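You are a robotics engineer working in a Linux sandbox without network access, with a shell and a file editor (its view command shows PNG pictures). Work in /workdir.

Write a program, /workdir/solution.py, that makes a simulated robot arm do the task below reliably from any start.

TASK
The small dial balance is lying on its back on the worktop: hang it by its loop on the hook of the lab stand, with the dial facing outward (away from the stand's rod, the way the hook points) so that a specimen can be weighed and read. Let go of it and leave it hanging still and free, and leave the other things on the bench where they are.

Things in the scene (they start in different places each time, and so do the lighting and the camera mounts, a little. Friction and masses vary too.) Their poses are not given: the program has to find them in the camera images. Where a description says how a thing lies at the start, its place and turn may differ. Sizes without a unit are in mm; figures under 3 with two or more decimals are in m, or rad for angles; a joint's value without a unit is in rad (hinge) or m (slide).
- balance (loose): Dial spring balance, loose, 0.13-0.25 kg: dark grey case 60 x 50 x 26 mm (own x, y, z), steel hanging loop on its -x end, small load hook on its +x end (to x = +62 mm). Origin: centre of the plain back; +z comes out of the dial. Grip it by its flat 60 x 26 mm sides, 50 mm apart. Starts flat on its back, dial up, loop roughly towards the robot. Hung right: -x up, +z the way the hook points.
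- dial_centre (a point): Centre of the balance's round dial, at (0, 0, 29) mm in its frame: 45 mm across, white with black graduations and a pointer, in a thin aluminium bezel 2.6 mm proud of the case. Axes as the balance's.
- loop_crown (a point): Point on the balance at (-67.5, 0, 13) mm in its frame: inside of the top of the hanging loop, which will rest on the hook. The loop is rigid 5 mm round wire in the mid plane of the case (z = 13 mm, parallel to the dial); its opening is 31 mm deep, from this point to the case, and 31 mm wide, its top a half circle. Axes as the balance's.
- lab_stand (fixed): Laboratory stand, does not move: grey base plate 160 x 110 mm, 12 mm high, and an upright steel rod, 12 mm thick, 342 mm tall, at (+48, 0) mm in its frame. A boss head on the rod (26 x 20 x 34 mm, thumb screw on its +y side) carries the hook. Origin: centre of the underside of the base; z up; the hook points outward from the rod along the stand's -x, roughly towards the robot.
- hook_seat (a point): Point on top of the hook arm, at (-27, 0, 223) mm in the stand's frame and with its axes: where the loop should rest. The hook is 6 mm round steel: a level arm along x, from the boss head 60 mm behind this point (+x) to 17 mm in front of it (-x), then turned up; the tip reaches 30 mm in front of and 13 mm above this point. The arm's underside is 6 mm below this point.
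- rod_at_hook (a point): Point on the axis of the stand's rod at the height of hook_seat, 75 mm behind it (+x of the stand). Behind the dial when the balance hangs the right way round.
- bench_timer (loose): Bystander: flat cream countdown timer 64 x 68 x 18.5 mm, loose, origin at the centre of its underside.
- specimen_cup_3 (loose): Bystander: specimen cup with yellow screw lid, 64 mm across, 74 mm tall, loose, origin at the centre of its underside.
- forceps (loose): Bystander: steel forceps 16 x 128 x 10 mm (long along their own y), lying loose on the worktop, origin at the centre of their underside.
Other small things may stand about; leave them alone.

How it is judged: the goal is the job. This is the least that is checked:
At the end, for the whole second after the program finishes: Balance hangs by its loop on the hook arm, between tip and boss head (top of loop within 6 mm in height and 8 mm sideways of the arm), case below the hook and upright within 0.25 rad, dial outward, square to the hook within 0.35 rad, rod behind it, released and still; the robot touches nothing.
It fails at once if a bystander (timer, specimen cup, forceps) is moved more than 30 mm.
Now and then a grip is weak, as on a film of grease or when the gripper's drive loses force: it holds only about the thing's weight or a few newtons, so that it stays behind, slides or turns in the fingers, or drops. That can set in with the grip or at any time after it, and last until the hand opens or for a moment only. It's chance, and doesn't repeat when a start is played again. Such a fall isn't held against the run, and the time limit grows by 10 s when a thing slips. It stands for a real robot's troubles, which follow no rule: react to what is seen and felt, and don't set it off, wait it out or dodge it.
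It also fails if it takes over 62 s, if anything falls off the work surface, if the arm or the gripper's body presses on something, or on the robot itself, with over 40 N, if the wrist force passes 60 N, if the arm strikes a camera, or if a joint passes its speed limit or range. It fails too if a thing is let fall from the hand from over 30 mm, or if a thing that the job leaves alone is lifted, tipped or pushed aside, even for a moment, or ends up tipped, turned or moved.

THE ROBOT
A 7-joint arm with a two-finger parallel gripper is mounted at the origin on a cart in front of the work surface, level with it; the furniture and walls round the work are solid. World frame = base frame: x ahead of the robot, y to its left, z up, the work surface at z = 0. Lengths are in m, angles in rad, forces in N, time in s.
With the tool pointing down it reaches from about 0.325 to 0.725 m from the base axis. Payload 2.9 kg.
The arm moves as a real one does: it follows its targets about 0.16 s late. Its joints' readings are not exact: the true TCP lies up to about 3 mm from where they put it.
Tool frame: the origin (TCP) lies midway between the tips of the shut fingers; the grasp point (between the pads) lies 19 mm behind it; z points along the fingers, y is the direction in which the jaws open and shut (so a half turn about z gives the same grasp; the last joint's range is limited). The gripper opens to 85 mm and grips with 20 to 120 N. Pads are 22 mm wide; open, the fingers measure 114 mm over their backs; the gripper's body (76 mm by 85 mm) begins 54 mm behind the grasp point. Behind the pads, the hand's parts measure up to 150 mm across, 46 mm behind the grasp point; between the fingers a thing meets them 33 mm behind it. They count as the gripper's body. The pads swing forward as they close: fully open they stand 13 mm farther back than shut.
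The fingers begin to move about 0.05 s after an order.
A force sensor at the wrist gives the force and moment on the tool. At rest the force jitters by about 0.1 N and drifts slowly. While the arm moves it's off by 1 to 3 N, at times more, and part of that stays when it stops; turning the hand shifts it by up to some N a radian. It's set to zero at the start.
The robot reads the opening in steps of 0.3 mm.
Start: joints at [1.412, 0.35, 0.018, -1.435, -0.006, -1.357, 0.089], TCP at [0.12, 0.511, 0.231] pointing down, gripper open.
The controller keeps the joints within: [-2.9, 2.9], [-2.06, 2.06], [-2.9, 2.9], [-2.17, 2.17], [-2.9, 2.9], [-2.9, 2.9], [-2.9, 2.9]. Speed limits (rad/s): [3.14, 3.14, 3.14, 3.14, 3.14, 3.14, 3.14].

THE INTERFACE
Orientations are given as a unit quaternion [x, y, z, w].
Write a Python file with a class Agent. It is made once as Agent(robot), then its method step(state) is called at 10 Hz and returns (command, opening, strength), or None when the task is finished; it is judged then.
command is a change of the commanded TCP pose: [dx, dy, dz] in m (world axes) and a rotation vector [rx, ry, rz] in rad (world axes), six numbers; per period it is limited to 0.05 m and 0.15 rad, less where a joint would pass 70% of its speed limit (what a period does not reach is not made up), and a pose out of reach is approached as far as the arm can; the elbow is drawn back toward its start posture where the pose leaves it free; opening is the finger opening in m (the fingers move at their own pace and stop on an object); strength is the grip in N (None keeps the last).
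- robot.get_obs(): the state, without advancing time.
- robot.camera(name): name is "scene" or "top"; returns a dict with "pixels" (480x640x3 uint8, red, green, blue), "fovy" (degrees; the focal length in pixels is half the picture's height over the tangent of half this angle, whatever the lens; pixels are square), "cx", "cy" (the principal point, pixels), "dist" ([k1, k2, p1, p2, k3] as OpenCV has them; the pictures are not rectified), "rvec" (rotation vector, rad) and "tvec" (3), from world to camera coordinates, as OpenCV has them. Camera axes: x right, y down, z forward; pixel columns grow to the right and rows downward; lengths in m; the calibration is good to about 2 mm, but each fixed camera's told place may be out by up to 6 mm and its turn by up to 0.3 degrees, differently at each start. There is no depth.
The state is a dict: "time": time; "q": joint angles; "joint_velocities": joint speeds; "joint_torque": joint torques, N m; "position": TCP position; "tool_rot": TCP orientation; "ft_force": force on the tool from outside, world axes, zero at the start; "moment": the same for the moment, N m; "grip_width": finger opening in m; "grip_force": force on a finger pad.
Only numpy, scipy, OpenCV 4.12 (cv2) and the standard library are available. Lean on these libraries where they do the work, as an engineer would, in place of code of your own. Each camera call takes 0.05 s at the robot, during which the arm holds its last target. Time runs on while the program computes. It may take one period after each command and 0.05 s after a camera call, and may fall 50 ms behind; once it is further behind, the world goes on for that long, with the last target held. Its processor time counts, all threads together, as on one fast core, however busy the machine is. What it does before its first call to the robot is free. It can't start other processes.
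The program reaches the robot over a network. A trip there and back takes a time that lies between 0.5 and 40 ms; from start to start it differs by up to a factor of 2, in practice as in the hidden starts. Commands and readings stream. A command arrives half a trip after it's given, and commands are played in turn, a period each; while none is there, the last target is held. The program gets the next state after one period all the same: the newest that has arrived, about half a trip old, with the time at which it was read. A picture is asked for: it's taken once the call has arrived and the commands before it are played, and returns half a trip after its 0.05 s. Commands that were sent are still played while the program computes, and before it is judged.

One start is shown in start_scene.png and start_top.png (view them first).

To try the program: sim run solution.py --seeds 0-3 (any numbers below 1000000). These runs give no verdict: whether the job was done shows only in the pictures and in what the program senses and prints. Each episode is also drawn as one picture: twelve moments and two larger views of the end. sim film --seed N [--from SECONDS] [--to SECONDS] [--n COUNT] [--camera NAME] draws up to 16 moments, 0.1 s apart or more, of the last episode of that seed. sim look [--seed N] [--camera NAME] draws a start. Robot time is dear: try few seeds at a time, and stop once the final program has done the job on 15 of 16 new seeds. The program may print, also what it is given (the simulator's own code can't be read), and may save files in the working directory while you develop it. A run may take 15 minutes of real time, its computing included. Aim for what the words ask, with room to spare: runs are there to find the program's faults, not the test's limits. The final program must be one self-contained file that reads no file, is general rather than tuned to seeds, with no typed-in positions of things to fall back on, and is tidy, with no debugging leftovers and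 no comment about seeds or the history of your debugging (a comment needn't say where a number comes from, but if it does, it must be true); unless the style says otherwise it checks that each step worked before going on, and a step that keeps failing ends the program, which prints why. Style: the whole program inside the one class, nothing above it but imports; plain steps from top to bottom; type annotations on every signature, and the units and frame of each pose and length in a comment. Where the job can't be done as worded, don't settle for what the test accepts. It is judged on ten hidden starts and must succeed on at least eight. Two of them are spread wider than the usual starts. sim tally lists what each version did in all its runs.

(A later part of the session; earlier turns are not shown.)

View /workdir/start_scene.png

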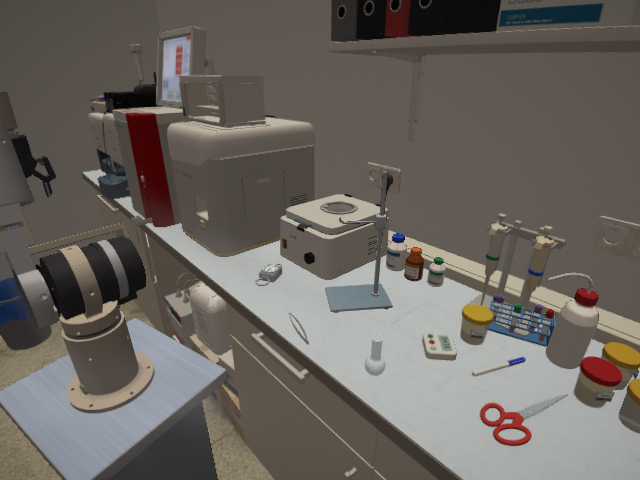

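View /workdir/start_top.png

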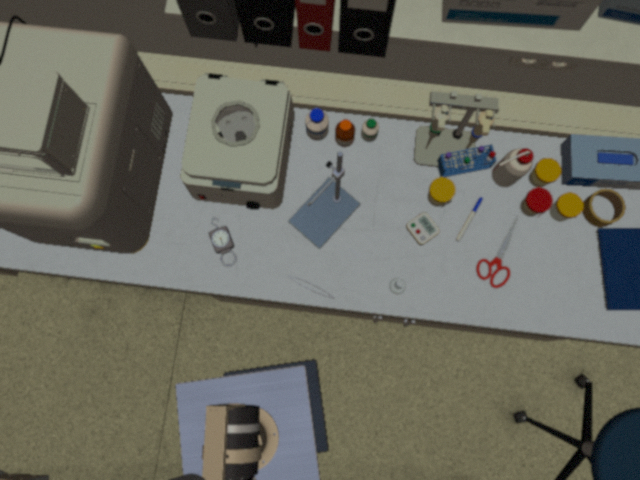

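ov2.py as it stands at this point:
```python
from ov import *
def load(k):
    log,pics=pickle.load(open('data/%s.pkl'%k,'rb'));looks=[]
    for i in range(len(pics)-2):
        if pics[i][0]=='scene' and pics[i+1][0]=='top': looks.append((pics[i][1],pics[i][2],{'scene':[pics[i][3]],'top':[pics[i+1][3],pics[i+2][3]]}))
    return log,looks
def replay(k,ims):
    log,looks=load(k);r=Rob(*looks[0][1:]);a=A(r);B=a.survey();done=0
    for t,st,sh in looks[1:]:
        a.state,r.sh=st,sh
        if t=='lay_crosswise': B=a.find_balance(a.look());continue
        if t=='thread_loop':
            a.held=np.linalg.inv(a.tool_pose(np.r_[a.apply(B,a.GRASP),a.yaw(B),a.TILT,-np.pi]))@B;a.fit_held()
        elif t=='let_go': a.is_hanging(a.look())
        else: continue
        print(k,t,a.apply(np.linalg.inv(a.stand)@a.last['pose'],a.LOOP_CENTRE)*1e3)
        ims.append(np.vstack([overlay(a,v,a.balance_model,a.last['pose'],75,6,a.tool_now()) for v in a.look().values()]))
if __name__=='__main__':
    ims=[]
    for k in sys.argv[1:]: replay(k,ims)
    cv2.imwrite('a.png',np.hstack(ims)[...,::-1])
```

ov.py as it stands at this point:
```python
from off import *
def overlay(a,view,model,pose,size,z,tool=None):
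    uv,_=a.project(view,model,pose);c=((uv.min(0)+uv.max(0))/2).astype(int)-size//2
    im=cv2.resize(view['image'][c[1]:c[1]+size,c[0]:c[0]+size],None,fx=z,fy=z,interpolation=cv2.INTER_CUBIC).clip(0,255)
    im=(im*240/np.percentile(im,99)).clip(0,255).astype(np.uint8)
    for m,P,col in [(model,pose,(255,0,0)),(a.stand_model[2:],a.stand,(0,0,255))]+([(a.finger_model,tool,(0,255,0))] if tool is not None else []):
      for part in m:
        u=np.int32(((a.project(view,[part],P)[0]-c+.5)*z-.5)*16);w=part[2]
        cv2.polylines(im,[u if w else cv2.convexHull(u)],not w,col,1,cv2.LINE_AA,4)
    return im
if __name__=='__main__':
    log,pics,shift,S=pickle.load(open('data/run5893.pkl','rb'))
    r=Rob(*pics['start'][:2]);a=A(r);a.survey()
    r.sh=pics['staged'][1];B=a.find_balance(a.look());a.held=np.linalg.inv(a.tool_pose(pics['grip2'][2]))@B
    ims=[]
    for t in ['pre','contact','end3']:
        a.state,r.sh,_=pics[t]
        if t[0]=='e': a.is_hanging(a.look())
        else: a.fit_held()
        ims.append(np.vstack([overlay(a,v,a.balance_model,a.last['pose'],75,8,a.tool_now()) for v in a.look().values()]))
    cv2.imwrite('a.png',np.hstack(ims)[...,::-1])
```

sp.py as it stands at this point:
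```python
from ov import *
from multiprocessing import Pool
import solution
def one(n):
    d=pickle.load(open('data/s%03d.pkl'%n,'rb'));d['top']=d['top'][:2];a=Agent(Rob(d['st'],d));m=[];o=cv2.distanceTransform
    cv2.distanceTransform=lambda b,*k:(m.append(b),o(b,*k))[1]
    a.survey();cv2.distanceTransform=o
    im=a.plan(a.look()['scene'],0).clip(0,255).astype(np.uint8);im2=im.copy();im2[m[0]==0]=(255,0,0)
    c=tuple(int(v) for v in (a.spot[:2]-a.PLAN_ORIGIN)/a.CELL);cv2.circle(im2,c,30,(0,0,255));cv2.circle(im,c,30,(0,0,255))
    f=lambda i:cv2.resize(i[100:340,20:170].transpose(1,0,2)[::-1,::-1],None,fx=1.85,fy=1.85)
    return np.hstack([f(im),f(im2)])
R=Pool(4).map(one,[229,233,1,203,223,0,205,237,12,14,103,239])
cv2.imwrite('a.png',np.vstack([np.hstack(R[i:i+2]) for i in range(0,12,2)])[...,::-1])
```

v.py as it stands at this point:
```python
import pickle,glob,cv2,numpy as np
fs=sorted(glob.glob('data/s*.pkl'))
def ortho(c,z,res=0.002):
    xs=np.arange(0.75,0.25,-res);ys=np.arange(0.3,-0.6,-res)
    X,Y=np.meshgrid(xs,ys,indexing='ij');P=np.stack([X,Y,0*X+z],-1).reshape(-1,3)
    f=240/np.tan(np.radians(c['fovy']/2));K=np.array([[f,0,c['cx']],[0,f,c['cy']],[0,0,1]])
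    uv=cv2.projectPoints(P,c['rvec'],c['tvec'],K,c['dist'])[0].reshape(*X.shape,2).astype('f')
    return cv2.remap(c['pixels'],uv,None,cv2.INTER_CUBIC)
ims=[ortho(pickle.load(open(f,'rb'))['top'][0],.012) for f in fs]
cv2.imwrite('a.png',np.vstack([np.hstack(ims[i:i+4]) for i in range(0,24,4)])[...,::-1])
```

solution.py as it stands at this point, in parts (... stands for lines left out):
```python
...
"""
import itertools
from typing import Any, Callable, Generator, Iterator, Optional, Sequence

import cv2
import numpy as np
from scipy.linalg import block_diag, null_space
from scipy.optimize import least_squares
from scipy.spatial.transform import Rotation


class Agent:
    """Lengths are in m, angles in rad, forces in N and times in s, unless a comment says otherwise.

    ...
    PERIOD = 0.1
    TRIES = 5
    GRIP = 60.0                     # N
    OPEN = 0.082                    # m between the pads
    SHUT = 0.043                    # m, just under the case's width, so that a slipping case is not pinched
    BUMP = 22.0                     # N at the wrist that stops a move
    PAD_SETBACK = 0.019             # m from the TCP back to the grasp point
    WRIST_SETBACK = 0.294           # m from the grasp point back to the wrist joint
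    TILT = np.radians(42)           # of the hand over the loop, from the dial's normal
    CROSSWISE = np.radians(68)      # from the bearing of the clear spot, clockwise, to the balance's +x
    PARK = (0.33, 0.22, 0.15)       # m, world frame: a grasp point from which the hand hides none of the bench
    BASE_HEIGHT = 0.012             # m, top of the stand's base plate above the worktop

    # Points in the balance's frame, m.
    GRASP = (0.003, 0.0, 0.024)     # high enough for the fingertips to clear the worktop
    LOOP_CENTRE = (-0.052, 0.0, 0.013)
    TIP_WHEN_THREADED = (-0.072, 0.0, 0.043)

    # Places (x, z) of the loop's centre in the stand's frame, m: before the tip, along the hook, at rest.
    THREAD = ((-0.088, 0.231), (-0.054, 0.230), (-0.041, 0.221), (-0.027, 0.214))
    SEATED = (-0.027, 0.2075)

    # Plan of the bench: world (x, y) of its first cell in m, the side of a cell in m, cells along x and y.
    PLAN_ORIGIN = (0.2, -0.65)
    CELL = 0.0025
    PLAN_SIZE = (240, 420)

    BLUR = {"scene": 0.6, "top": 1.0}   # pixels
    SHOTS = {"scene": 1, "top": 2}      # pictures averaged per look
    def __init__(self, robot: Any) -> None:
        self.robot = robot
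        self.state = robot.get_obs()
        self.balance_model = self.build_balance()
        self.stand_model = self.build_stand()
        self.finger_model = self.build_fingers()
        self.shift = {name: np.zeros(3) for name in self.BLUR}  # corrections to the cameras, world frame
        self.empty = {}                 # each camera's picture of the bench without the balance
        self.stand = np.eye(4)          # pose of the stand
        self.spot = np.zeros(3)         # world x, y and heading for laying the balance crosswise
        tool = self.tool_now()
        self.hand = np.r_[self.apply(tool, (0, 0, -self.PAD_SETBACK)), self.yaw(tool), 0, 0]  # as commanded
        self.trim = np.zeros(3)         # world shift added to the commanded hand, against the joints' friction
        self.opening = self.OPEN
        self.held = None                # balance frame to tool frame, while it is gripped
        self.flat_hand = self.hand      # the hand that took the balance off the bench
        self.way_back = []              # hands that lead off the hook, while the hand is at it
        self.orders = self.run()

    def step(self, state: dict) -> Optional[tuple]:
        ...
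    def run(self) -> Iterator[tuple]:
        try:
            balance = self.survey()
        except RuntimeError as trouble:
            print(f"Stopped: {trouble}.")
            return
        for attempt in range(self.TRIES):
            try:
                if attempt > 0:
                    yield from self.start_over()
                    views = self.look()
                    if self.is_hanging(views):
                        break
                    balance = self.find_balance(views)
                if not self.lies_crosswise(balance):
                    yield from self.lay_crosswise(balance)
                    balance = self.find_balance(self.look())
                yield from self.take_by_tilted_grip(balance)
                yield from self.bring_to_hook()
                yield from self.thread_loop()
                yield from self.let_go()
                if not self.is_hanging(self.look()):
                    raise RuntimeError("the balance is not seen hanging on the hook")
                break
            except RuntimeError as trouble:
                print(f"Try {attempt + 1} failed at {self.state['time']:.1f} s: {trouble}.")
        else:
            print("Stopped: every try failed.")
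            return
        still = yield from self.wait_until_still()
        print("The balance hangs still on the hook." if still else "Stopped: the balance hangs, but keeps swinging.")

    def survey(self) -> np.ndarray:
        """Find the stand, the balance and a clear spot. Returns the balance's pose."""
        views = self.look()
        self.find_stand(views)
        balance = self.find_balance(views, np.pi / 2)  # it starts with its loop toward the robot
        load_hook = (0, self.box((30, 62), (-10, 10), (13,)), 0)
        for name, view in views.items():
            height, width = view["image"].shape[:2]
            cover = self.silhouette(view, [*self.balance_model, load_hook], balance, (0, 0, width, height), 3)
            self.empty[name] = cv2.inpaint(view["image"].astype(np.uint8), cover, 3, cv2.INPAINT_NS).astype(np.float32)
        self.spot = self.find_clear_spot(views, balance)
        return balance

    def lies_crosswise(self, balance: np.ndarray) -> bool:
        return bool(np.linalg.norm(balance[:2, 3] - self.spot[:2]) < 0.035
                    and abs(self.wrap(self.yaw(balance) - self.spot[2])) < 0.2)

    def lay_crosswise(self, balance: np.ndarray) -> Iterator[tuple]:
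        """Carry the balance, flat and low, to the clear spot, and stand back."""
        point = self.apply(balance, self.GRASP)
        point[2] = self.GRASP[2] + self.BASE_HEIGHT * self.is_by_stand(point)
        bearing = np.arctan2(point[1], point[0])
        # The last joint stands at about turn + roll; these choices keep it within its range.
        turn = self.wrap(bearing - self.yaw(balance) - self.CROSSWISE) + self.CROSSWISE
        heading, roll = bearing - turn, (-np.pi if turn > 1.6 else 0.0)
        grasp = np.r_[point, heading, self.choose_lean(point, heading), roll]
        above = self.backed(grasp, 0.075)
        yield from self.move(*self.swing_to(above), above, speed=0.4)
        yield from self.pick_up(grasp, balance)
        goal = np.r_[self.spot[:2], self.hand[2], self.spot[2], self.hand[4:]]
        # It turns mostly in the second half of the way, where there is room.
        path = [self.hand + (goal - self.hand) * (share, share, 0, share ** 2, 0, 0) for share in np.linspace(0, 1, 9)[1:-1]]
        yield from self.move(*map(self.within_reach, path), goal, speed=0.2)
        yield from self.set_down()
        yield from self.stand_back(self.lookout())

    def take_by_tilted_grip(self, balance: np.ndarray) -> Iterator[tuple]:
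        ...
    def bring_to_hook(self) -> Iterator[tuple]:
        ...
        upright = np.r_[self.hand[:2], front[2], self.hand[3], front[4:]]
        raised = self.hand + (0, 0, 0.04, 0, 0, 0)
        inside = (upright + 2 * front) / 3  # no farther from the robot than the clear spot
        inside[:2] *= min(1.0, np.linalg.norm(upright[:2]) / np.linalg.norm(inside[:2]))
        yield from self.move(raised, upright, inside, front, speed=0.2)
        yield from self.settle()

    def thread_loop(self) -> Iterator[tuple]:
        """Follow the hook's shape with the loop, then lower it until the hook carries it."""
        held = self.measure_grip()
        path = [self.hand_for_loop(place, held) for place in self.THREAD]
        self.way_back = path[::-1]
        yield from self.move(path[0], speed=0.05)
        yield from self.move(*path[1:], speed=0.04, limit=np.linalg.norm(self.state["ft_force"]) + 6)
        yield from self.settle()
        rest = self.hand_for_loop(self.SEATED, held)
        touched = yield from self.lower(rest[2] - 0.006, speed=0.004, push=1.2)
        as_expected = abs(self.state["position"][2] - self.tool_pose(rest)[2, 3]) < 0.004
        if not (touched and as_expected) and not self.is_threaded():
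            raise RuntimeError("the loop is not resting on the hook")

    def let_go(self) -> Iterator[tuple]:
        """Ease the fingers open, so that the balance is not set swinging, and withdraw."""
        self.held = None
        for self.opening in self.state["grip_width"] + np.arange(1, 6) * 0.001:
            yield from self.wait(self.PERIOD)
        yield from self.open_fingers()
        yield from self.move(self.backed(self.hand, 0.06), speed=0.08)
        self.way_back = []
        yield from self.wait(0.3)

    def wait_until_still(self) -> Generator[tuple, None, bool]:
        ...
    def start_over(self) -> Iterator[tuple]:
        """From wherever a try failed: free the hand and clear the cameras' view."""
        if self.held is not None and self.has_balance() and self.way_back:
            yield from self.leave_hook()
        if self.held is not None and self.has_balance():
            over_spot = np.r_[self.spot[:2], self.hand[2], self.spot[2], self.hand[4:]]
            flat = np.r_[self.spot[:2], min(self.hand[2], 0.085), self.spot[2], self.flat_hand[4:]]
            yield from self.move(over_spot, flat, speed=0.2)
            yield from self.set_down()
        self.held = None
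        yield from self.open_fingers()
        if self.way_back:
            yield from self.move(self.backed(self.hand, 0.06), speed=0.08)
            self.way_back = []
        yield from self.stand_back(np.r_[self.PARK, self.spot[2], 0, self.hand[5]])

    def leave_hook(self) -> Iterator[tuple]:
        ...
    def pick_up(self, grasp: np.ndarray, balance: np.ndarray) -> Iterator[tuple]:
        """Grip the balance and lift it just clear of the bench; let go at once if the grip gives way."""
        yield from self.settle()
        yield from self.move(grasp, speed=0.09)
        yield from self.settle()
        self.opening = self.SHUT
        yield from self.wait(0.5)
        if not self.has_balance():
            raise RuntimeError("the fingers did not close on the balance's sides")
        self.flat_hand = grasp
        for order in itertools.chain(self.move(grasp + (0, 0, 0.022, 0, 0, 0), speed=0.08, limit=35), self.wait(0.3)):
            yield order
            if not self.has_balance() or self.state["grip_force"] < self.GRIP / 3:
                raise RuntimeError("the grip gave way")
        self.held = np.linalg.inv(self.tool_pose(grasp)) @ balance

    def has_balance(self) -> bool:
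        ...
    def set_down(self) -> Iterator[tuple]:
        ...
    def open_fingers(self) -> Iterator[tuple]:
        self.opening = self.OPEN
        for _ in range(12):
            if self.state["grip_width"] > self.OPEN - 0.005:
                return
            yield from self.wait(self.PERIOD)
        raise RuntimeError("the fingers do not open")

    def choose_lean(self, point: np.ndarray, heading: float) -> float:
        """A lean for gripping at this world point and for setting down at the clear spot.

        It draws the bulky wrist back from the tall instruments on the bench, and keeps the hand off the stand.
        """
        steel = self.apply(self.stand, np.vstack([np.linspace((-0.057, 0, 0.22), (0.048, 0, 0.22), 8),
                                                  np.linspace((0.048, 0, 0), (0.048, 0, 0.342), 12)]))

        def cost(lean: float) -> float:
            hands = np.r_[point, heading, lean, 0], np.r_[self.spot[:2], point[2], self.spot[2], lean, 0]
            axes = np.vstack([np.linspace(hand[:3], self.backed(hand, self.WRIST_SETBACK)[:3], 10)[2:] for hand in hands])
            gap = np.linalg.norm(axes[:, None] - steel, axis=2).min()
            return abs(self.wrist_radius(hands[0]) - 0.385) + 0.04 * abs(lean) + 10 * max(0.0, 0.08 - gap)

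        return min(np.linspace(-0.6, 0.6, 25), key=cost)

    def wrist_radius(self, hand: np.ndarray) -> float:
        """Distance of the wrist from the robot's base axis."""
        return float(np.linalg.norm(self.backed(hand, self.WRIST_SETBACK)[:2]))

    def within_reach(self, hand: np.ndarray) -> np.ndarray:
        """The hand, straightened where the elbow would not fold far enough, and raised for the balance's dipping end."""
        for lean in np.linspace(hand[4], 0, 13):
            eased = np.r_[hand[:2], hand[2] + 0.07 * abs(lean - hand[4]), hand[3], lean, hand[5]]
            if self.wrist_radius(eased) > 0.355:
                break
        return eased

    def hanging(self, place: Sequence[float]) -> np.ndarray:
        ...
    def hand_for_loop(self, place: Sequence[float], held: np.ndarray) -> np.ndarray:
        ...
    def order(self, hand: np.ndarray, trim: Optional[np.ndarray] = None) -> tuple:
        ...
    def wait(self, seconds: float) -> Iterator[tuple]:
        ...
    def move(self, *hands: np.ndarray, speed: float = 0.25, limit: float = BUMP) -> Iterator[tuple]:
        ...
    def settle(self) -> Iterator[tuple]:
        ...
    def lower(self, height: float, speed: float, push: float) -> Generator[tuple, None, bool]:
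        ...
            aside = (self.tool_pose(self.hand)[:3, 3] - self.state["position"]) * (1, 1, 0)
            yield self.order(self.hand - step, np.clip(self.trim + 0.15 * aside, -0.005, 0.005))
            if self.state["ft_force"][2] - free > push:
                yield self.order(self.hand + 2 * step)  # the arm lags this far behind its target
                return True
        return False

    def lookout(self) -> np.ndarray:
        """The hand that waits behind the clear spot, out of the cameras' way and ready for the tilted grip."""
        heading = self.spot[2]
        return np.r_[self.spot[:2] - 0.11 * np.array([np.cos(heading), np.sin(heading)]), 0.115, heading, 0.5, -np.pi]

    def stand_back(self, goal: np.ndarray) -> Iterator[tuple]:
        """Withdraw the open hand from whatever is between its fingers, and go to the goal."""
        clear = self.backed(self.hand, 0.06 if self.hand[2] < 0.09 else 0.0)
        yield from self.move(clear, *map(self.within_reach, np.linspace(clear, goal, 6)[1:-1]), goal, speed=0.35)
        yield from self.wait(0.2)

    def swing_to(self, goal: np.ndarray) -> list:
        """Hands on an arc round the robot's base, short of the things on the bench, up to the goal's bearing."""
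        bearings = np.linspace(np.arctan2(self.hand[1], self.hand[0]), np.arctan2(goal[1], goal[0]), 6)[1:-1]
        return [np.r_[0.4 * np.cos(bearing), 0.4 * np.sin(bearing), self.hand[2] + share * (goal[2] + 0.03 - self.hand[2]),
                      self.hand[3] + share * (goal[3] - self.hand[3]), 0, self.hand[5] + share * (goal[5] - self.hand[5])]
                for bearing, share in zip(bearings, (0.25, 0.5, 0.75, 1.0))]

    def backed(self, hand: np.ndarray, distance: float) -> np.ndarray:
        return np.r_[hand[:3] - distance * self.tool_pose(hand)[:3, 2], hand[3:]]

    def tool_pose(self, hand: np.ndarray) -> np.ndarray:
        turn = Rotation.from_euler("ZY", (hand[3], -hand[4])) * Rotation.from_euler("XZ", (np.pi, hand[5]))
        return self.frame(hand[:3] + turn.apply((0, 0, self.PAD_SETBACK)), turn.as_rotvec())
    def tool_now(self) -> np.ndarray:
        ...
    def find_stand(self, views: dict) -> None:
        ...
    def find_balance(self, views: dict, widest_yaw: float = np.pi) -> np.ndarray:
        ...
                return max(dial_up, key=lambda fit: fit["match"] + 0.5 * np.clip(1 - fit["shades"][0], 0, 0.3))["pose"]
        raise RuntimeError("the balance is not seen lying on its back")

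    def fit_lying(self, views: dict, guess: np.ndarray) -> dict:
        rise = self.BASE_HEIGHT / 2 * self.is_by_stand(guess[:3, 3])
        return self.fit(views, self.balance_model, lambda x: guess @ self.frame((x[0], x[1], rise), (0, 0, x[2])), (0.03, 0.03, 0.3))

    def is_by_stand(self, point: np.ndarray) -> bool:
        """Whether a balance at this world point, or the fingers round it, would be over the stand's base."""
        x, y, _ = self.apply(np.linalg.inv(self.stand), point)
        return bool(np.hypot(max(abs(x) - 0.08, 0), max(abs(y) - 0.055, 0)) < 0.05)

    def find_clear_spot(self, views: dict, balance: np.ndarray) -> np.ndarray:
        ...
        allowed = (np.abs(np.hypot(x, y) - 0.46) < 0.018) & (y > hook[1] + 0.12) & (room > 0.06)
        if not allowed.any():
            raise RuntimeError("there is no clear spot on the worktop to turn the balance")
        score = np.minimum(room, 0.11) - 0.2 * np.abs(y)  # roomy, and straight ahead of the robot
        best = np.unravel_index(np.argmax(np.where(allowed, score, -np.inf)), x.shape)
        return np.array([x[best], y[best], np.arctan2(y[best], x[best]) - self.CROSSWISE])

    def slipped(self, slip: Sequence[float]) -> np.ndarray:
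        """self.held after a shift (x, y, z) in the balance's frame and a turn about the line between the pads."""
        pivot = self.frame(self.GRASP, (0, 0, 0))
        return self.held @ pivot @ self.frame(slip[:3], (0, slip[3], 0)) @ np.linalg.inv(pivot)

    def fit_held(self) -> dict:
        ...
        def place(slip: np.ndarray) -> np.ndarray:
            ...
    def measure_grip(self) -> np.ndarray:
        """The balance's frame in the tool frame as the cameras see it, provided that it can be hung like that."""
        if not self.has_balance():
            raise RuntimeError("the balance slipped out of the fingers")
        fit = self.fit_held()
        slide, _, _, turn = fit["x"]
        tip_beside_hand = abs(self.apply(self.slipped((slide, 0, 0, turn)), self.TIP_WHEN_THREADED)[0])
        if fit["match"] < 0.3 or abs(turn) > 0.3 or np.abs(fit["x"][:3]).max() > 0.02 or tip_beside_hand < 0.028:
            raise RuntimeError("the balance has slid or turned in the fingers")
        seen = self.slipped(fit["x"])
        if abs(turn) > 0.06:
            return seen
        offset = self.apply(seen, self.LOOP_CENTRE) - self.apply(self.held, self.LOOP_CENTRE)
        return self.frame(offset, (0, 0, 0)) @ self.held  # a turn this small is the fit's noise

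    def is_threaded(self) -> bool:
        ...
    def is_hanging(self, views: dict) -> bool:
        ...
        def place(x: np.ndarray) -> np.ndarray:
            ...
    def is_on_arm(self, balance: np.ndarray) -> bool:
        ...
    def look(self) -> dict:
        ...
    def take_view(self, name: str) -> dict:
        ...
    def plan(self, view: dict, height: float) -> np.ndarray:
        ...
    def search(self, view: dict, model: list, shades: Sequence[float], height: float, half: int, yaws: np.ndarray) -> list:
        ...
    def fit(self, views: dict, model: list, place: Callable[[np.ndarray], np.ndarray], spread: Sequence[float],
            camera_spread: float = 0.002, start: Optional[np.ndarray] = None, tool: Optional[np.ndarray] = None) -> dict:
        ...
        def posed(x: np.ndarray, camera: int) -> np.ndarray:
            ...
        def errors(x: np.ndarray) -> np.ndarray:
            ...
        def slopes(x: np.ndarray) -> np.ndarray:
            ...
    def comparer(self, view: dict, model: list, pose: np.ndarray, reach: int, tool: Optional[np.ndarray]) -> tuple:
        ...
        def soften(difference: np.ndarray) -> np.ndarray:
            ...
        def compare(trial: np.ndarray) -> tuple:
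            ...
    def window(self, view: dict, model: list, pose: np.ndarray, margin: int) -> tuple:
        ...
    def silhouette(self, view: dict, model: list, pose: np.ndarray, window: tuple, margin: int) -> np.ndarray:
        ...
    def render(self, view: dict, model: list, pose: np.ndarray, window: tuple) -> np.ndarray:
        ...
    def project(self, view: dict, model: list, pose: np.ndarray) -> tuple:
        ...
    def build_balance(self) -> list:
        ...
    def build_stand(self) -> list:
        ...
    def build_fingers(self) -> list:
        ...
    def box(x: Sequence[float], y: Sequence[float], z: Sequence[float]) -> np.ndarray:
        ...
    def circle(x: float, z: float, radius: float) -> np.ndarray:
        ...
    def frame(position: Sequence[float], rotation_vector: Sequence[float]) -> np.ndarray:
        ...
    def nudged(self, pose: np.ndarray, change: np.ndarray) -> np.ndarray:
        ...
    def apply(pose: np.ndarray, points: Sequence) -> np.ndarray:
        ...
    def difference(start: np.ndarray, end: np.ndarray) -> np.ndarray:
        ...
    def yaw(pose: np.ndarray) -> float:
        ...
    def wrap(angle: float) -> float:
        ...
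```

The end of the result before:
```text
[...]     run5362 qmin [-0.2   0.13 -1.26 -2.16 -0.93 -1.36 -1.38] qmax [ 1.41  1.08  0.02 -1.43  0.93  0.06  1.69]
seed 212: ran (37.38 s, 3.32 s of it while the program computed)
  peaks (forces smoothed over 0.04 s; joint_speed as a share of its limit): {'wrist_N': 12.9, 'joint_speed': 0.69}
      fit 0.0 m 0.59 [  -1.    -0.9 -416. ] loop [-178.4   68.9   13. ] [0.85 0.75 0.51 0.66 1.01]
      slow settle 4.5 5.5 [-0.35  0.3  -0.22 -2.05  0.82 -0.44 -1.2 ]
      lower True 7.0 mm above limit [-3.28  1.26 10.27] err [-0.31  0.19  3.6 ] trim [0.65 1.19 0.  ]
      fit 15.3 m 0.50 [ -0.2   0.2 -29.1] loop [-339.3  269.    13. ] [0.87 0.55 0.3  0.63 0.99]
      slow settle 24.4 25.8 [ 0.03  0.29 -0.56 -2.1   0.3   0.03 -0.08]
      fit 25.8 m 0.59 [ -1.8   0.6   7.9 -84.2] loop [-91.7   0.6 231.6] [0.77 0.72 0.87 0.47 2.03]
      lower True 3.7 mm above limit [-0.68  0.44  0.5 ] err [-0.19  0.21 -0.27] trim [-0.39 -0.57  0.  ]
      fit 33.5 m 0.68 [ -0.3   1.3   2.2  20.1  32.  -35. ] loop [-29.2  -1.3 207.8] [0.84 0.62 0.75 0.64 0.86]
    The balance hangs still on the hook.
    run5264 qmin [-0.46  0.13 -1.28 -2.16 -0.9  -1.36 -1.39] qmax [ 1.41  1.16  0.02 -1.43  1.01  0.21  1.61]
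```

```bash
cd /workdir; python3 - <<'E'
from ov2 import *
log,looks=load('run5233');a=A(Rob(*looks[0][1:]))
for t,s,h in log:
    if 4<s['time']<5.1:
        a.state=s;T=a.tool_now();print(round(s['time'],1),h,s['ft_force'],s['moment'],'knuckle',a.apply(T,[[0,-.075,-.065]]))
E
cat > probe.py <<'E'
class Agent(Agent):
    def lower(s,h,speed,push):
        if push<2:
            c=s.hand.copy();y=s.stand[:3,1];ps=[]
            for sg in (1,-1):
                yield from s.wait(.4);f0=s.state['ft_force']
                for i in range(30):
                    yield s.order(s.hand+np.r_[sg*y*.0006,0,0,0])
                    if (f0-s.state['ft_force'])@y*sg>1.3: break
                ps.append((s.state['position']-s.tool_pose(c)[:3,3])@y*1e3)
                yield from s.move(c,speed=.03)
            print('  PROBE',np.round(ps,1),'true centre at %.1f'%np.mean(ps))
            s.hand0=c;yield from s.move(c+np.r_[y*np.mean(ps)/1e3,0,0,0])
        return (yield from super().lower(h,speed,push))
E
cat solution.py wrap.py probe.py > d2.py; for s in 208 104 216; do sim run d2.py --seeds $s | grep 'seed.*ran\|PROBE\|fit [23]\|Try'; done
```

```text
4.1 [ 0.346  0.199  0.118 -0.547  0.     0.   ] [-0.146 -0.004  0.693] [-0.004  0.002  0.004] knuckle [[0.357 0.297 0.182]]
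4.2 [ 0.365  0.187  0.111 -0.575  0.091  0.   ] [-0.323  0.448  0.62 ] [ 0.009  0.001 -0.004] knuckle [[0.375 0.28  0.175]]
4.3 [ 0.387  0.175  0.105 -0.575  0.218  0.   ] [ 0.608 -1.218  0.704] [-0.05   0.012 -0.009] knuckle [[0.394 0.261 0.167]]
4.4 [ 0.409  0.164  0.099 -0.575  0.346  0.   ] [ 0.268  0.423 -0.257] [ 0.03   0.08  -0.014] knuckle [[0.411 0.249 0.159]]
4.5 [ 0.43   0.152  0.092 -0.575  0.473  0.   ] [-0.054 -0.56   0.753] [0.097 0.141 0.002] knuckle [[0.429 0.239 0.15 ]]
4.6 [ 0.445  0.144  0.088 -0.575  0.558  0.   ] [0.961 0.39  0.381] [ 0.126  0.203 -0.006] knuckle [[0.445 0.23  0.14 ]]
4.7 [ 0.452  0.14   0.086 -0.575  0.6    0.   ] [ 0.37  -0.395 -0.499] [0.153 0.244 0.003] knuckle [[0.459 0.224 0.133]]
4.8 [ 0.452  0.14   0.086 -0.575  0.6    0.   ] [-7.358 -1.518  0.242] [0.125 1.052 0.064] knuckle [[0.464 0.223 0.127]]
4.9 [ 0.452  0.14   0.086 -0.575  0.6    0.   ] [-19.946   2.702   6.746] [0.54  1.764 0.559] knuckle [[0.465 0.226 0.125]]
5.0 [ 0.452  0.14   0.086 -0.575  0.6    0.   ] [-25.122   2.38    8.831] [0.57  2.095 0.63 ] knuckle [[0.465 0.226 0.123]]
5.1 [ 0.447  0.144  0.095 -0.575  0.6    0.   ] [-16.188   2.35   -1.136] [0.509 2.103 0.541] knuckle [[0.465 0.226 0.123]]
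seed 208: ran (55.53 s, 6.12 s of it while the program computed)
    Try 1 failed at 20.3 s: the grip gave way.
    Try 2 failed at 26.8 s: the grip gave way.
      fit 38.7 m 0.69 [  1.9   0.3   2.2 -47.3] loop [-90.6  -1.2 227.3] [0.72 0.56 0.84 0.85 0.27]
      PROBE [13.5 -8.7] true centre at 2.4
seed 104: ran (40.1 s, 3.09 s of it while the program computed)
      fit 23.2 m 0.73 [   8.1    3.4    5.4 -148.1] loop [-85.4  -5.5 220.5] [0.84 0.65 0.83 0.81 1.13]
      PROBE [14.5 -7.7] true centre at 3.4
      fit 37.9 m 0.68 [  0.1   0.5  -0.2  53.9  31.4 -37.2] loop [-26.8  -0.5 207.4] [0.89 0.43 0.84 1.06 0.84]
seed 216: ran (39.87 s, 3.48 s of it while the program computed)
      fit 24.3 m 0.66 [  0.1   0.8   3.6 -53. ] loop [-90.1   3.4 230.2] [0.84 0.57 0.83 1.07 0.73]
      PROBE [  5.3 -14. ] true centre at -4.4
      fit 37.2 m 0.59 [ -1.5   0.5   1.8  55.5  32.7 -19.6] loop [-28.8  -0.5 209. ] [0.89 0.51 0.88 1.05 0.89]
```

```bash
cd /workdir; python3 - <<'E'
s=open('solution.py').read()
def rep(a,b):
    global s
    assert s.count(a)==1,a
    s=s.replace(a,b)
def between(a,b,new):
    global s
    i=s.index(a);j=s.index(b,i);s=s[:i]+new+s[j:]
rep('''before the tip, along the hook, at rest.
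    THREAD = ((-0.088, 0.231), (-0.054, 0.230), (-0.041, 0.221), (-0.027, 0.214))
    SEATED = (-0.027, 0.2075)
''','''from before the tip until level with
    # the hook's arm, then just above its rest, and at rest.
    THREAD = ((-0.088, 0.231), (-0.054, 0.230), (-0.041, 0.221), (-0.034, 0.220))
    OVER_SEAT = (-0.027, 0.213)
    SEATED = (-0.027, 0.2075)
    PLAY = 0.0125                   # m that the loop can move from centred until it meets the arm
''')
rep("        self.spot = np.zeros(3) ","        self.clearance = np.zeros(self.PLAN_SIZE[::-1])  # m from each cell of the plan to the nearest bulky thing\n        self.spot = np.zeros(3) ")
between("    def survey","    def lies_crosswise",'''    def survey(self) -> np.ndarray:
        """Find the stand, the balance, the obstacles and a clear spot. Returns the balance's pose."""
        views = self.look()
        self.find_stand(views)
        balance = self.find_balance(views, np.pi / 2)  # it starts with its loop toward the robot
        whole_balance = [*self.balance_model, (0, self.box((30, 62), (-10, 10), (13,)), 0)]  # with its load hook
        covers = {}
        for name, view in views.items():
            covers[name] = self.silhouette(view, whole_balance, balance, (0, 0, *view["image"].shape[1::-1]), 3)
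            self.empty[name] = cv2.inpaint(view["image"].astype(np.uint8), covers[name], 3, cv2.INPAINT_NS).astype(np.float32)
        bare = self.find_bare_worktop(views, covers, balance)
        self.clearance = self.find_clearance(bare)
        self.spot = self.find_clear_spot(bare)
        return balance

''')
between("        grasp = np.r_[point, heading, self.choose_lean","        goal = np.r_[self.spot",'''        grasp = self.choose_grasp(point, heading, roll)
        above = grasp + (0, 0, 0.05, 0, 0, 0)
        toward_spot = self.spot[:2] - grasp[:2]  # the side from which there is room to come in
        entry = above + np.r_[toward_spot * 0.06 / max(0.06, np.linalg.norm(toward_spot)), 0.025, 0, 0, 0]
        yield from self.move(*self.swing_to(entry), self.within_reach(entry), above, speed=0.4)
        yield from self.pick_up(grasp, balance)
''')
rep("                yield from self.thread_loop()\n","                held = self.measure_grip()\n                yield from self.thread_loop(held)\n                yield from self.seat_loop(held)\n")
between("    def thread_loop","    def let_go",'''    def thread_loop(self, held: np.ndarray) -> Iterator[tuple]:
        """Follow the hook's shape with the loop."""
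        path = [self.hand_for_loop(place, held) for place in self.THREAD]
        self.way_back = path[::-1]
        yield from self.move(path[0], speed=0.05)
        yield from self.move(*path[1:], speed=0.04, limit=np.linalg.norm(self.state["ft_force"]) + 6)
        yield from self.settle()

    def seat_loop(self, held: np.ndarray) -> Iterator[tuple]:
        """Centre the loop on the arm by touching it from the side, then lower it until the hook carries it."""
        side, start = self.stand[:3, 1], self.tool_pose(self.hand)[:3, 3]
        touched = yield from self.feel(side, self.PLAY + 0.009, speed=0.007, push=1.4)
        offset = (self.state["position"] - start) @ side - self.PLAY
        centring = np.r_[side * offset, 0, 0, 0] if touched and abs(offset) < 0.008 else np.zeros(6)
        yield from self.move(self.hand_for_loop(self.OVER_SEAT, held) + centring, speed=0.025)
        yield from self.wait(0.3)
        rest = self.hand_for_loop(self.SEATED, held)
        touched = yield from self.lower(rest[2] - 0.007, speed=0.004, push=1.2)
        as_expected = abs(self.state["position"][2] - self.tool_pose(rest)[2, 3]) < 0.005
        if not (touched and as_expected) and not self.is_threaded():
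            raise RuntimeError("the loop is not resting on the hook")

''')
between("    def lower(","    def lookout",'''    def feel(self, direction: np.ndarray, distance: float, speed: float, push: float) -> Generator[tuple, None, bool]:
        """Creep along a world direction, on a straight line, until something pushes back. True on contact."""
        step = np.r_[direction * speed * self.PERIOD, 0, 0, 0]
        free = self.state["ft_force"]
        for _ in range(round(distance / speed / self.PERIOD)):
            lag = self.tool_pose(self.hand)[:3, 3] - self.state["position"]
            aside = lag - (lag @ direction) * direction
            yield self.order(self.hand + step, np.clip(self.trim + 0.15 * aside, -0.005, 0.005))
            if (free - self.state["ft_force"]) @ direction > push:
                yield self.order(self.hand - 2 * step)  # the arm lags this far behind its target
                return True
        return False

    def lower(self, height: float, speed: float, push: float) -> Generator[tuple, None, bool]:
        """Feel downward, at most until the grasp point is at this world z. True on contact."""
        return (yield from self.feel(np.array([0, 0, -1.0]), self.hand[2] - height, speed, push))

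''')
between("    def stand_back","    def swing_to",'''    def stand_back(self, *goals: np.ndarray) -> Iterator[tuple]:
        """Lift the open hand off whatever is between its fingers, and go through the goals."""
        clear = np.r_[self.hand[:2], max(self.hand[2], 0.07), self.hand[3:]]
        yield from self.move(clear, *map(self.within_reach, np.linspace(clear, goals[0], 6)[1:-1]), *goals, speed=0.35)
        yield from self.wait(0.2)

''')
rep("        yield from self.stand_back(np.r_[self.PARK, self.spot[2], 0, self.hand[5]])\n",
'''        park = np.r_[self.PARK, self.spot[2], 0, self.hand[5]]
        if not np.allclose(self.hand, park):
            yield from self.stand_back(np.r_[self.spot[:2], park[2], self.hand[3], park[4:]], np.r_[self.SWING_RADIUS, 0.08, park[2:]], park)
''')
rep("    BASE_HEIGHT =","    SWING_RADIUS = 0.4              # m from the base axis: the hand travels here, short of the things on the bench\n    BASE_HEIGHT =")
between("    def swing_to","    def backed",'''    def swing_to(self, goal: np.ndarray) -> list:
        """Upright hands on an arc round the robot's base, to the goal's bearing, heading and roll."""
        start, end = (np.r_[np.arctan2(hand[1], hand[0]), hand[2:]] for hand in (self.hand, goal))
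        return [np.r_[self.SWING_RADIUS * np.cos(bearing), self.SWING_RADIUS * np.sin(bearing), z + 0.03, heading, 0, roll]
                for bearing, z, heading, _, roll in np.linspace(start, end, 5)[1:]]

''')
between("    def choose_lean","    def within_reach",'''    def choose_grasp(self, point: np.ndarray, heading: float, roll: float) -> np.ndarray:
        """The hand for gripping near this world point: leaned and shifted away from whatever stands close by."""
        ahead, left = self.frame((0, 0, 0), (0, 0, heading))[:2, :2].T
        steel = self.apply(self.stand, np.vstack([np.linspace((-0.057, 0, 0.22), (0.048, 0, 0.22), 8),
                                                  np.linspace((0.048, 0, 0), (0.048, 0, 0.342), 12)]))

        def cost(hand: np.ndarray) -> float:
            # The hand seen from above: fingertips, knuckles, body, and the wrist's motor on its left.
            knuckles, body, wrist = (self.backed(hand, back)[:2] for back in (0.046, 0.12, self.WRIST_SETBACK))
            motor = wrist + 0.07 * np.array([-wrist[1], wrist[0]]) / np.linalg.norm(wrist)
            centres = [hand[:2] + 0.048 * left, hand[:2] - 0.048 * left, knuckles + 0.06 * left, knuckles - 0.06 * left, body, motor]
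            radii = (0.011, 0.011, 0.018, 0.018, 0.045, 0.045)
            cells = (np.array(centres) - self.PLAN_ORIGIN) / self.CELL
            gaps = map_coordinates(self.clearance, cells.T[::-1], order=1, mode="nearest") - radii
            # Its axis must also pass the hook and the rod, here and at the clear spot.
            hands = hand + (0, 0, 0.03, 0, 0, 0), np.r_[self.spot[:2], hand[2], self.spot[2], hand[4:]]
            axes = np.array([self.backed(each, back)[:3] for each in hands for back in np.linspace(0.06, 0.3, 8)])
            steel_gap = np.linalg.norm(axes[:, None] - steel, axis=2).min()
            comfort = 0.5 * abs(np.linalg.norm(wrist) - 0.385) + 0.03 * abs(hand[4]) + 1.5 * np.linalg.norm(hand[:3] - point)
            return comfort + 6 * np.maximum(0.025 - gaps, 0).sum() + 10 * max(0.075 - steel_gap, 0)

        options = itertools.product((-0.01, 0, 0.01), (-0.005, 0, 0.005), np.linspace(-0.6, 0.6, 25))
        return min((np.r_[point[:2] + along * ahead + across * left, point[2], heading, lean, roll] for along, across, lean in options), key=cost)

''')
rep("            if self.wrist_radius(eased) > 0.355:","            if np.linalg.norm(self.backed(eased, self.WRIST_SETBACK)[:2]) > 0.355:")
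rep("        return np.r_[hand[:3] - distance * self.tool_pose(hand)[:3, 2], hand[3:]]",
'''        """The hand drawn back along its own axis."""
        heading, lean = hand[3:5]
        return hand - distance * np.array([np.sin(lean) * np.cos(heading), np.sin(lean) * np.sin(heading), -np.cos(lean), 0, 0, 0])''')
rep("from scipy.optimize","from scipy.ndimage import map_coordinates\nfrom scipy.optimize")
between("    def is_by_stand","    def slipped",'''    def distance_to_base(self, x: np.ndarray, y: np.ndarray) -> np.ndarray:
        """From world (x, y) to the outline of the stand's base plate; 0 inside it."""
        local = self.apply(np.linalg.inv(self.stand), np.stack([x, y, 0 * x], axis=-1))[..., :2]
        return np.linalg.norm(np.maximum(np.abs(local) - (0.08, 0.055), 0), axis=-1)

    def is_by_stand(self, point: np.ndarray) -> bool:
        """Whether a balance at this world point, or the fingers round it, would be over the stand's base."""
        return bool(self.distance_to_base(point[0], point[1]) < 0.05)

    def plan_grid(self) -> tuple:
        """World x and y of every cell of the plan."""
        return np.meshgrid(*(origin + self.CELL * np.arange(count) for origin, count in zip(self.PLAN_ORIGIN, self.PLAN_SIZE)))

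    def find_bare_worktop(self, views: dict, covers: dict, balance: np.ndarray) -> np.ndarray:
        """The cells of the plan where both cameras see the worktop's colour, or the balance (given by covers)."""
        x, y = self.plan_grid()
        by_balance = np.hypot(x - balance[0, 3], y - balance[1, 3]) < 0.06
        bare = np.ones(x.shape, bool)
        for name, view in views.items():
            plan = self.plan({**view, "image": self.empty[name]}, 0.0)
            plain = np.abs(cv2.blur(plan, (2, 2)) / np.median(plan[by_balance], axis=0) - 1).max(axis=2) < 0.2
            if name == "scene":  # thin steel shows only as faint lines, and only in this sharper camera
                grey = plan.mean(axis=2)
                plain &= np.abs(grey - cv2.medianBlur(grey.astype(np.uint8), 9)) < 0.05 * grey
            bare &= plain | (self.plan({**view, "image": covers[name]}, 0.0) > 0)
        return bare.astype(np.uint8)

    def find_clearance(self, bare: np.ndarray) -> np.ndarray:
        """Each cell's distance to the bulky things on the worktop, negative inside them. The low base plate is left out."""
        outline = max(cv2.findContours(bare, cv2.RETR_EXTERNAL, cv2.CHAIN_APPROX_SIMPLE)[0], key=cv2.contourArea)
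        worktop = cv2.fillConvexPoly(np.zeros_like(bare), cv2.convexHull(outline), 1)
        taken = (worktop > bare) & (self.distance_to_base(*self.plan_grid()) > 0.01)
        bulky = cv2.morphologyEx(taken.astype(np.uint8), cv2.MORPH_OPEN, np.ones((7, 7), np.uint8))
        return (cv2.distanceTransform(1 - bulky, cv2.DIST_L2, 5) - cv2.distanceTransform(bulky, cv2.DIST_L2, 5)) * self.CELL

    def find_clear_spot(self, bare: np.ndarray) -> np.ndarray:
        """World x, y and heading of a bare piece of worktop, in good reach and to the left of the stand."""
        x, y = self.plan_grid()
        room = cv2.distanceTransform(bare, cv2.DIST_L2, 5) * self.CELL
        hook = self.apply(self.stand, (self.THREAD[0][0], 0, 0))
        allowed = (np.abs(np.hypot(x, y) - 0.46) < 0.018) & (y > hook[1] + 0.12) & (room > 0.06)
        if not allowed.any():
            raise RuntimeError("there is no clear spot on the worktop to turn the balance")
        score = np.minimum(room, 0.11) - 0.2 * np.abs(y)  # roomy, and straight ahead of the robot
        best = np.unravel_index(np.argmax(np.where(allowed, score, -np.inf)), x.shape)
        return np.array([x[best], y[best], np.arctan2(y[best], x[best]) - self.CROSSWISE])

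''')
rep("if abs(turn) > 0.06:","if abs(turn) > 0.09:")
rep("        self.held = np.linalg.inv(self.tool_pose(grasp)) @ balance\n","        self.held = np.linalg.inv(self.tool_pose(grasp)) @ balance\n")
open('solution.py','w').write(s)
E
cat > sp.py <<'E'
from ov import *
from multiprocessing import Pool
def one(f):
    d=pickle.load(open(f,'rb'));d['top']=d['top'][:2];a=Agent(Rob(d['st'],d))
    B=a.survey();P=a.apply(B,a.GRASP);t=time.process_time();g=a.choose_grasp(P,a.yaw(B),0);t=time.process_time()-t
    im=a.plan(a.look()['top'],0).clip(0,255).astype(np.uint8);im[a.clearance<0,0]=200
    C=lambda p:tuple(int(v) for v in (p[:2]-a.PLAN_ORIGIN)/a.CELL);l=np.array([-np.sin(g[3]),np.cos(g[3])])
    k=a.backed(g,.046)[:2];w=a.backed(g,.294)[:2];m=w+.07*np.array([-w[1],w[0]])/np.linalg.norm(w)
    for p,r in((k+.06*l,.018),(k-.06*l,.018),(a.backed(g,.12),.045),(m,.045),(a.spot,.004)): cv2.circle(im,C(p),int(r/a.CELL),(0,0,255))
    im=cv2.resize(im[120:400,20:200].transpose(1,0,2)[::-1,::-1],None,fx=1.6,fy=1.6);cv2.putText(im,f[6:9],(5,20),0,.6,(255,255,0))
    return int(f[6:9]),'%s %s lean %.2f shift %s %.2fs spot %s'%(f[6:9],P[:2],g[4],((g[:2]-P[:2])*1e3).round(),t,a.spot[:2]),im
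R=Pool(4).map(one,sorted(glob.glob('data/s*.pkl')))
for r in R: print(r[1])
R=[r[2] for r in R if r[0] in(0,14,19,20,221,222,208,13,10,15,103,212,205,239,235,206,23,217,8,5)]
cv2.imwrite('a.png',np.vstack([np.hstack(R[i:i+4]) for i in range(0,20,4)])[...,::-1])
E
OMP_NUM_THREADS=1 python3 sp.py
```

View /workdir/a.png

```text
000 [0.547 0.102] lean 0.60 shift [0. 0.] 0.04s spot [0.465 0.   ]
001 [0.498 0.03 ] lean 0.40 shift [0. 0.] 0.04s spot [0.458 0.   ]
002 [0.495 0.054] lean 0.40 shift [0. 0.] 0.04s spot [0.463 0.   ]
003 [0.449 0.023] lean 0.25 shift [0. 0.] 0.04s spot [0.46 0.  ]
004 [0.499 0.033] lean 0.40 shift [0. 0.] 0.04s spot [0.458 0.   ]
005 [ 0.455 -0.066] lean 0.30 shift [0. 0.] 0.04s spot [0.463 0.   ]
006 [0.535 0.079] lean 0.55 shift [0. 0.] 0.04s spot [0.463 0.   ]
007 [0.472 0.052] lean 0.30 shift [0. 0.] 0.04s spot [0.46 0.  ]
008 [ 0.493 -0.142] lean 0.45 shift [0. 0.] 0.04s spot [0.463 0.   ]
009 [0.52  0.065] lean 0.60 shift [0. 0.] 0.04s spot [0.465 0.   ]
010 [ 0.473 -0.195] lean 0.60 shift [0. 0.] 0.04s spot [0.468 0.   ]
011 [0.476 0.   ] lean 0.30 shift [0. 0.] 0.04s spot [0.453 0.   ]
012 [0.487 0.018] lean 0.35 shift [0. 0.] 0.04s spot [0.46 0.  ]
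013 [0.475 0.082] lean 0.60 shift [0. 0.] 0.04s spot [0.468 0.   ]
014 [0.546 0.111] lean 0.60 shift [-11.  -3.] 0.04s spot [0.458 0.   ]
015 [ 0.448 -0.213] lean 0.40 shift [0. 0.] 0.04s spot [0.46 0.  ]
016 [ 0.461 -0.084] lean 0.45 shift [0. 0.] 0.04s spot [0.458 0.   ]
017 [ 0.455 -0.076] lean 0.30 shift [0. 0.] 0.04s spot [0.458 0.   ]
018 [0.516 0.054] lean 0.50 shift [0. 0.] 0.04s spot [0.463 0.   ]
019 [0.459 0.141] lean 0.35 shift [0. 0.] 0.04s spot [0.458 0.   ]
020 [ 0.501 -0.07 ] lean 0.60 shift [-10.  -4.] 0.04s spot [0.46 0.  ]
021 [0.485 0.035] lean 0.60 shift [0. 0.] 0.04s spot [0.465 0.   ]
022 [0.504 0.074] lean 0.45 shift [0. 0.] 0.04s spot [0.458 0.   ]
023 [0.478 0.09 ] lean 0.45 shift [0. 0.] 0.04s spot [0.463 0.   ]
103 [ 0.5   -0.101] lean 0.50 shift [0. 0.] 0.04s spot [0.46 0.  ]
200 [0.489 0.051] lean 0.40 shift [0. 0.] 0.04s spot [0.463 0.   ]
201 [0.509 0.086] lean 0.50 shift [0. 0.] 0.04s spot [0.463 0.   ]
202 [0.486 0.045] lean 0.35 shift [0. 0.] 0.04s spot [0.46 0.  ]
203 [0.476 0.086] lean 0.40 shift [0. 0.] 0.04s spot [0.46 0.  ]
204 [ 0.483 -0.073] lean 0.40 shift [0. 0.] 0.04s spot [0.465 0.   ]
205 [ 0.48  -0.188] lean 0.50 shift [0. 0.] 0.04s spot [0.463 0.   ]
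206 [ 0.495 -0.061] lean 0.60 shift [-10.  -4.] 0.04s spot [0.458 0.   ]
207 [0.509 0.064] lean 0.45 shift [0. 0.] 0.04s spot [0.458 0.   ]
208 [0.534 0.07 ] lean 0.60 shift [-10.  -6.] 0.04s spot [0.463 0.   ]
209 [0.508 0.084] lean 0.45 shift [0. 0.] 0.04s spot [0.458 0.   ]
210 [0.504 0.073] lean 0.45 shift [0. 0.] 0.04s spot [0.46 0.  ]
211 [0.481 0.03 ] lean 0.35 shift [0. 0.] 0.04s spot [0.458 0.   ]
212 [ 0.483 -0.216] lean 0.55 shift [0. 0.] 0.04s spot [0.463 0.   ]
213 [0.498 0.063] lean 0.40 shift [0. 0.] 0.04s spot [0.455 0.   ]
214 [0.486 0.021] lean 0.55 shift [0. 0.] 0.04s spot [0.458 0.   ]
215 [0.487 0.003] lean 0.45 shift [0. 0.] 0.04s spot [0.463 0.   ]
216 [0.504 0.038] lean 0.45 shift [0. 0.] 0.04s spot [0.46 0.  ]
217 [0.502 0.106] lean 0.45 shift [0. 0.] 0.04s spot [0.46 0.  ]
218 [ 0.461 -0.101] lean 0.30 shift [0. 0.] 0.04s spot [0.458 0.   ]
219 [0.472 0.001] lean 0.30 shift [0. 0.] 0.04s spot [0.455 0.   ]
220 [0.519 0.049] lean 0.60 shift [0. 0.] 0.04s spot [0.465 0.   ]
221 [0.5   0.124] lean 0.55 shift [-10.  -5.] 0.04s spot [0.463 0.   ]
222 [0.488 0.117] lean 0.25 shift [-3. -4.] 0.04s spot [0.463 0.   ]
223 [ 0.494 -0.03 ] lean 0.60 shift [0. 0.] 0.04s spot [0.465 0.   ]
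224 [0.5   0.047] lean 0.50 shift [0. 0.] 0.04s spot [0.455 0.   ]
225 [0.502 0.092] lean 0.45 shift [0. 0.] 0.04s spot [0.463 0.   ]
226 [0.51  0.014] lean 0.45 shift [0. 0.] 0.04s spot [0.468 0.   ]
227 [ 0.471 -0.174] lean 0.45 shift [0. 0.] 0.04s spot [0.453 0.   ]
228 [0.512 0.039] lean 0.50 shift [0. 0.] 0.04s spot [0.46 0.  ]
229 [0.505 0.072] lean 0.50 shift [0. 0.] 0.04s spot [0.463 0.   ]
230 [0.495 0.011] lean 0.40 shift [0. 0.] 0.04s spot [0.463 0.   ]
231 [0.505 0.047] lean 0.45 shift [0. 0.] 0.04s spot [0.468 0.   ]
232 [0.484 0.047] lean 0.35 shift [0. 0.] 0.04s spot [0.455 0.   ]
233 [0.498 0.074] lean 0.45 shift [0. 0.] 0.04s spot [0.458 0.   ]
234 [0.493 0.071] lean 0.45 shift [0. 0.] 0.04s spot [0.468 0.   ]
235 [ 0.509 -0.169] lean 0.55 shift [0. 0.] 0.04s spot [0.463 0.   ]
236 [0.481 0.069] lean 0.40 shift [0. 0.] 0.04s spot [0.465 0.   ]
237 [0.485 0.044] lean 0.35 shift [0. 0.] 0.04s spot [0.458 0.   ]
238 [ 0.477 -0.067] lean 0.35 shift [0. 0.] 0.04s spot [0.455 0.   ]
239 [ 0.502 -0.083] lean 0.45 shift [0. 0.] 0.04s spot [0.463 0.   ]
```

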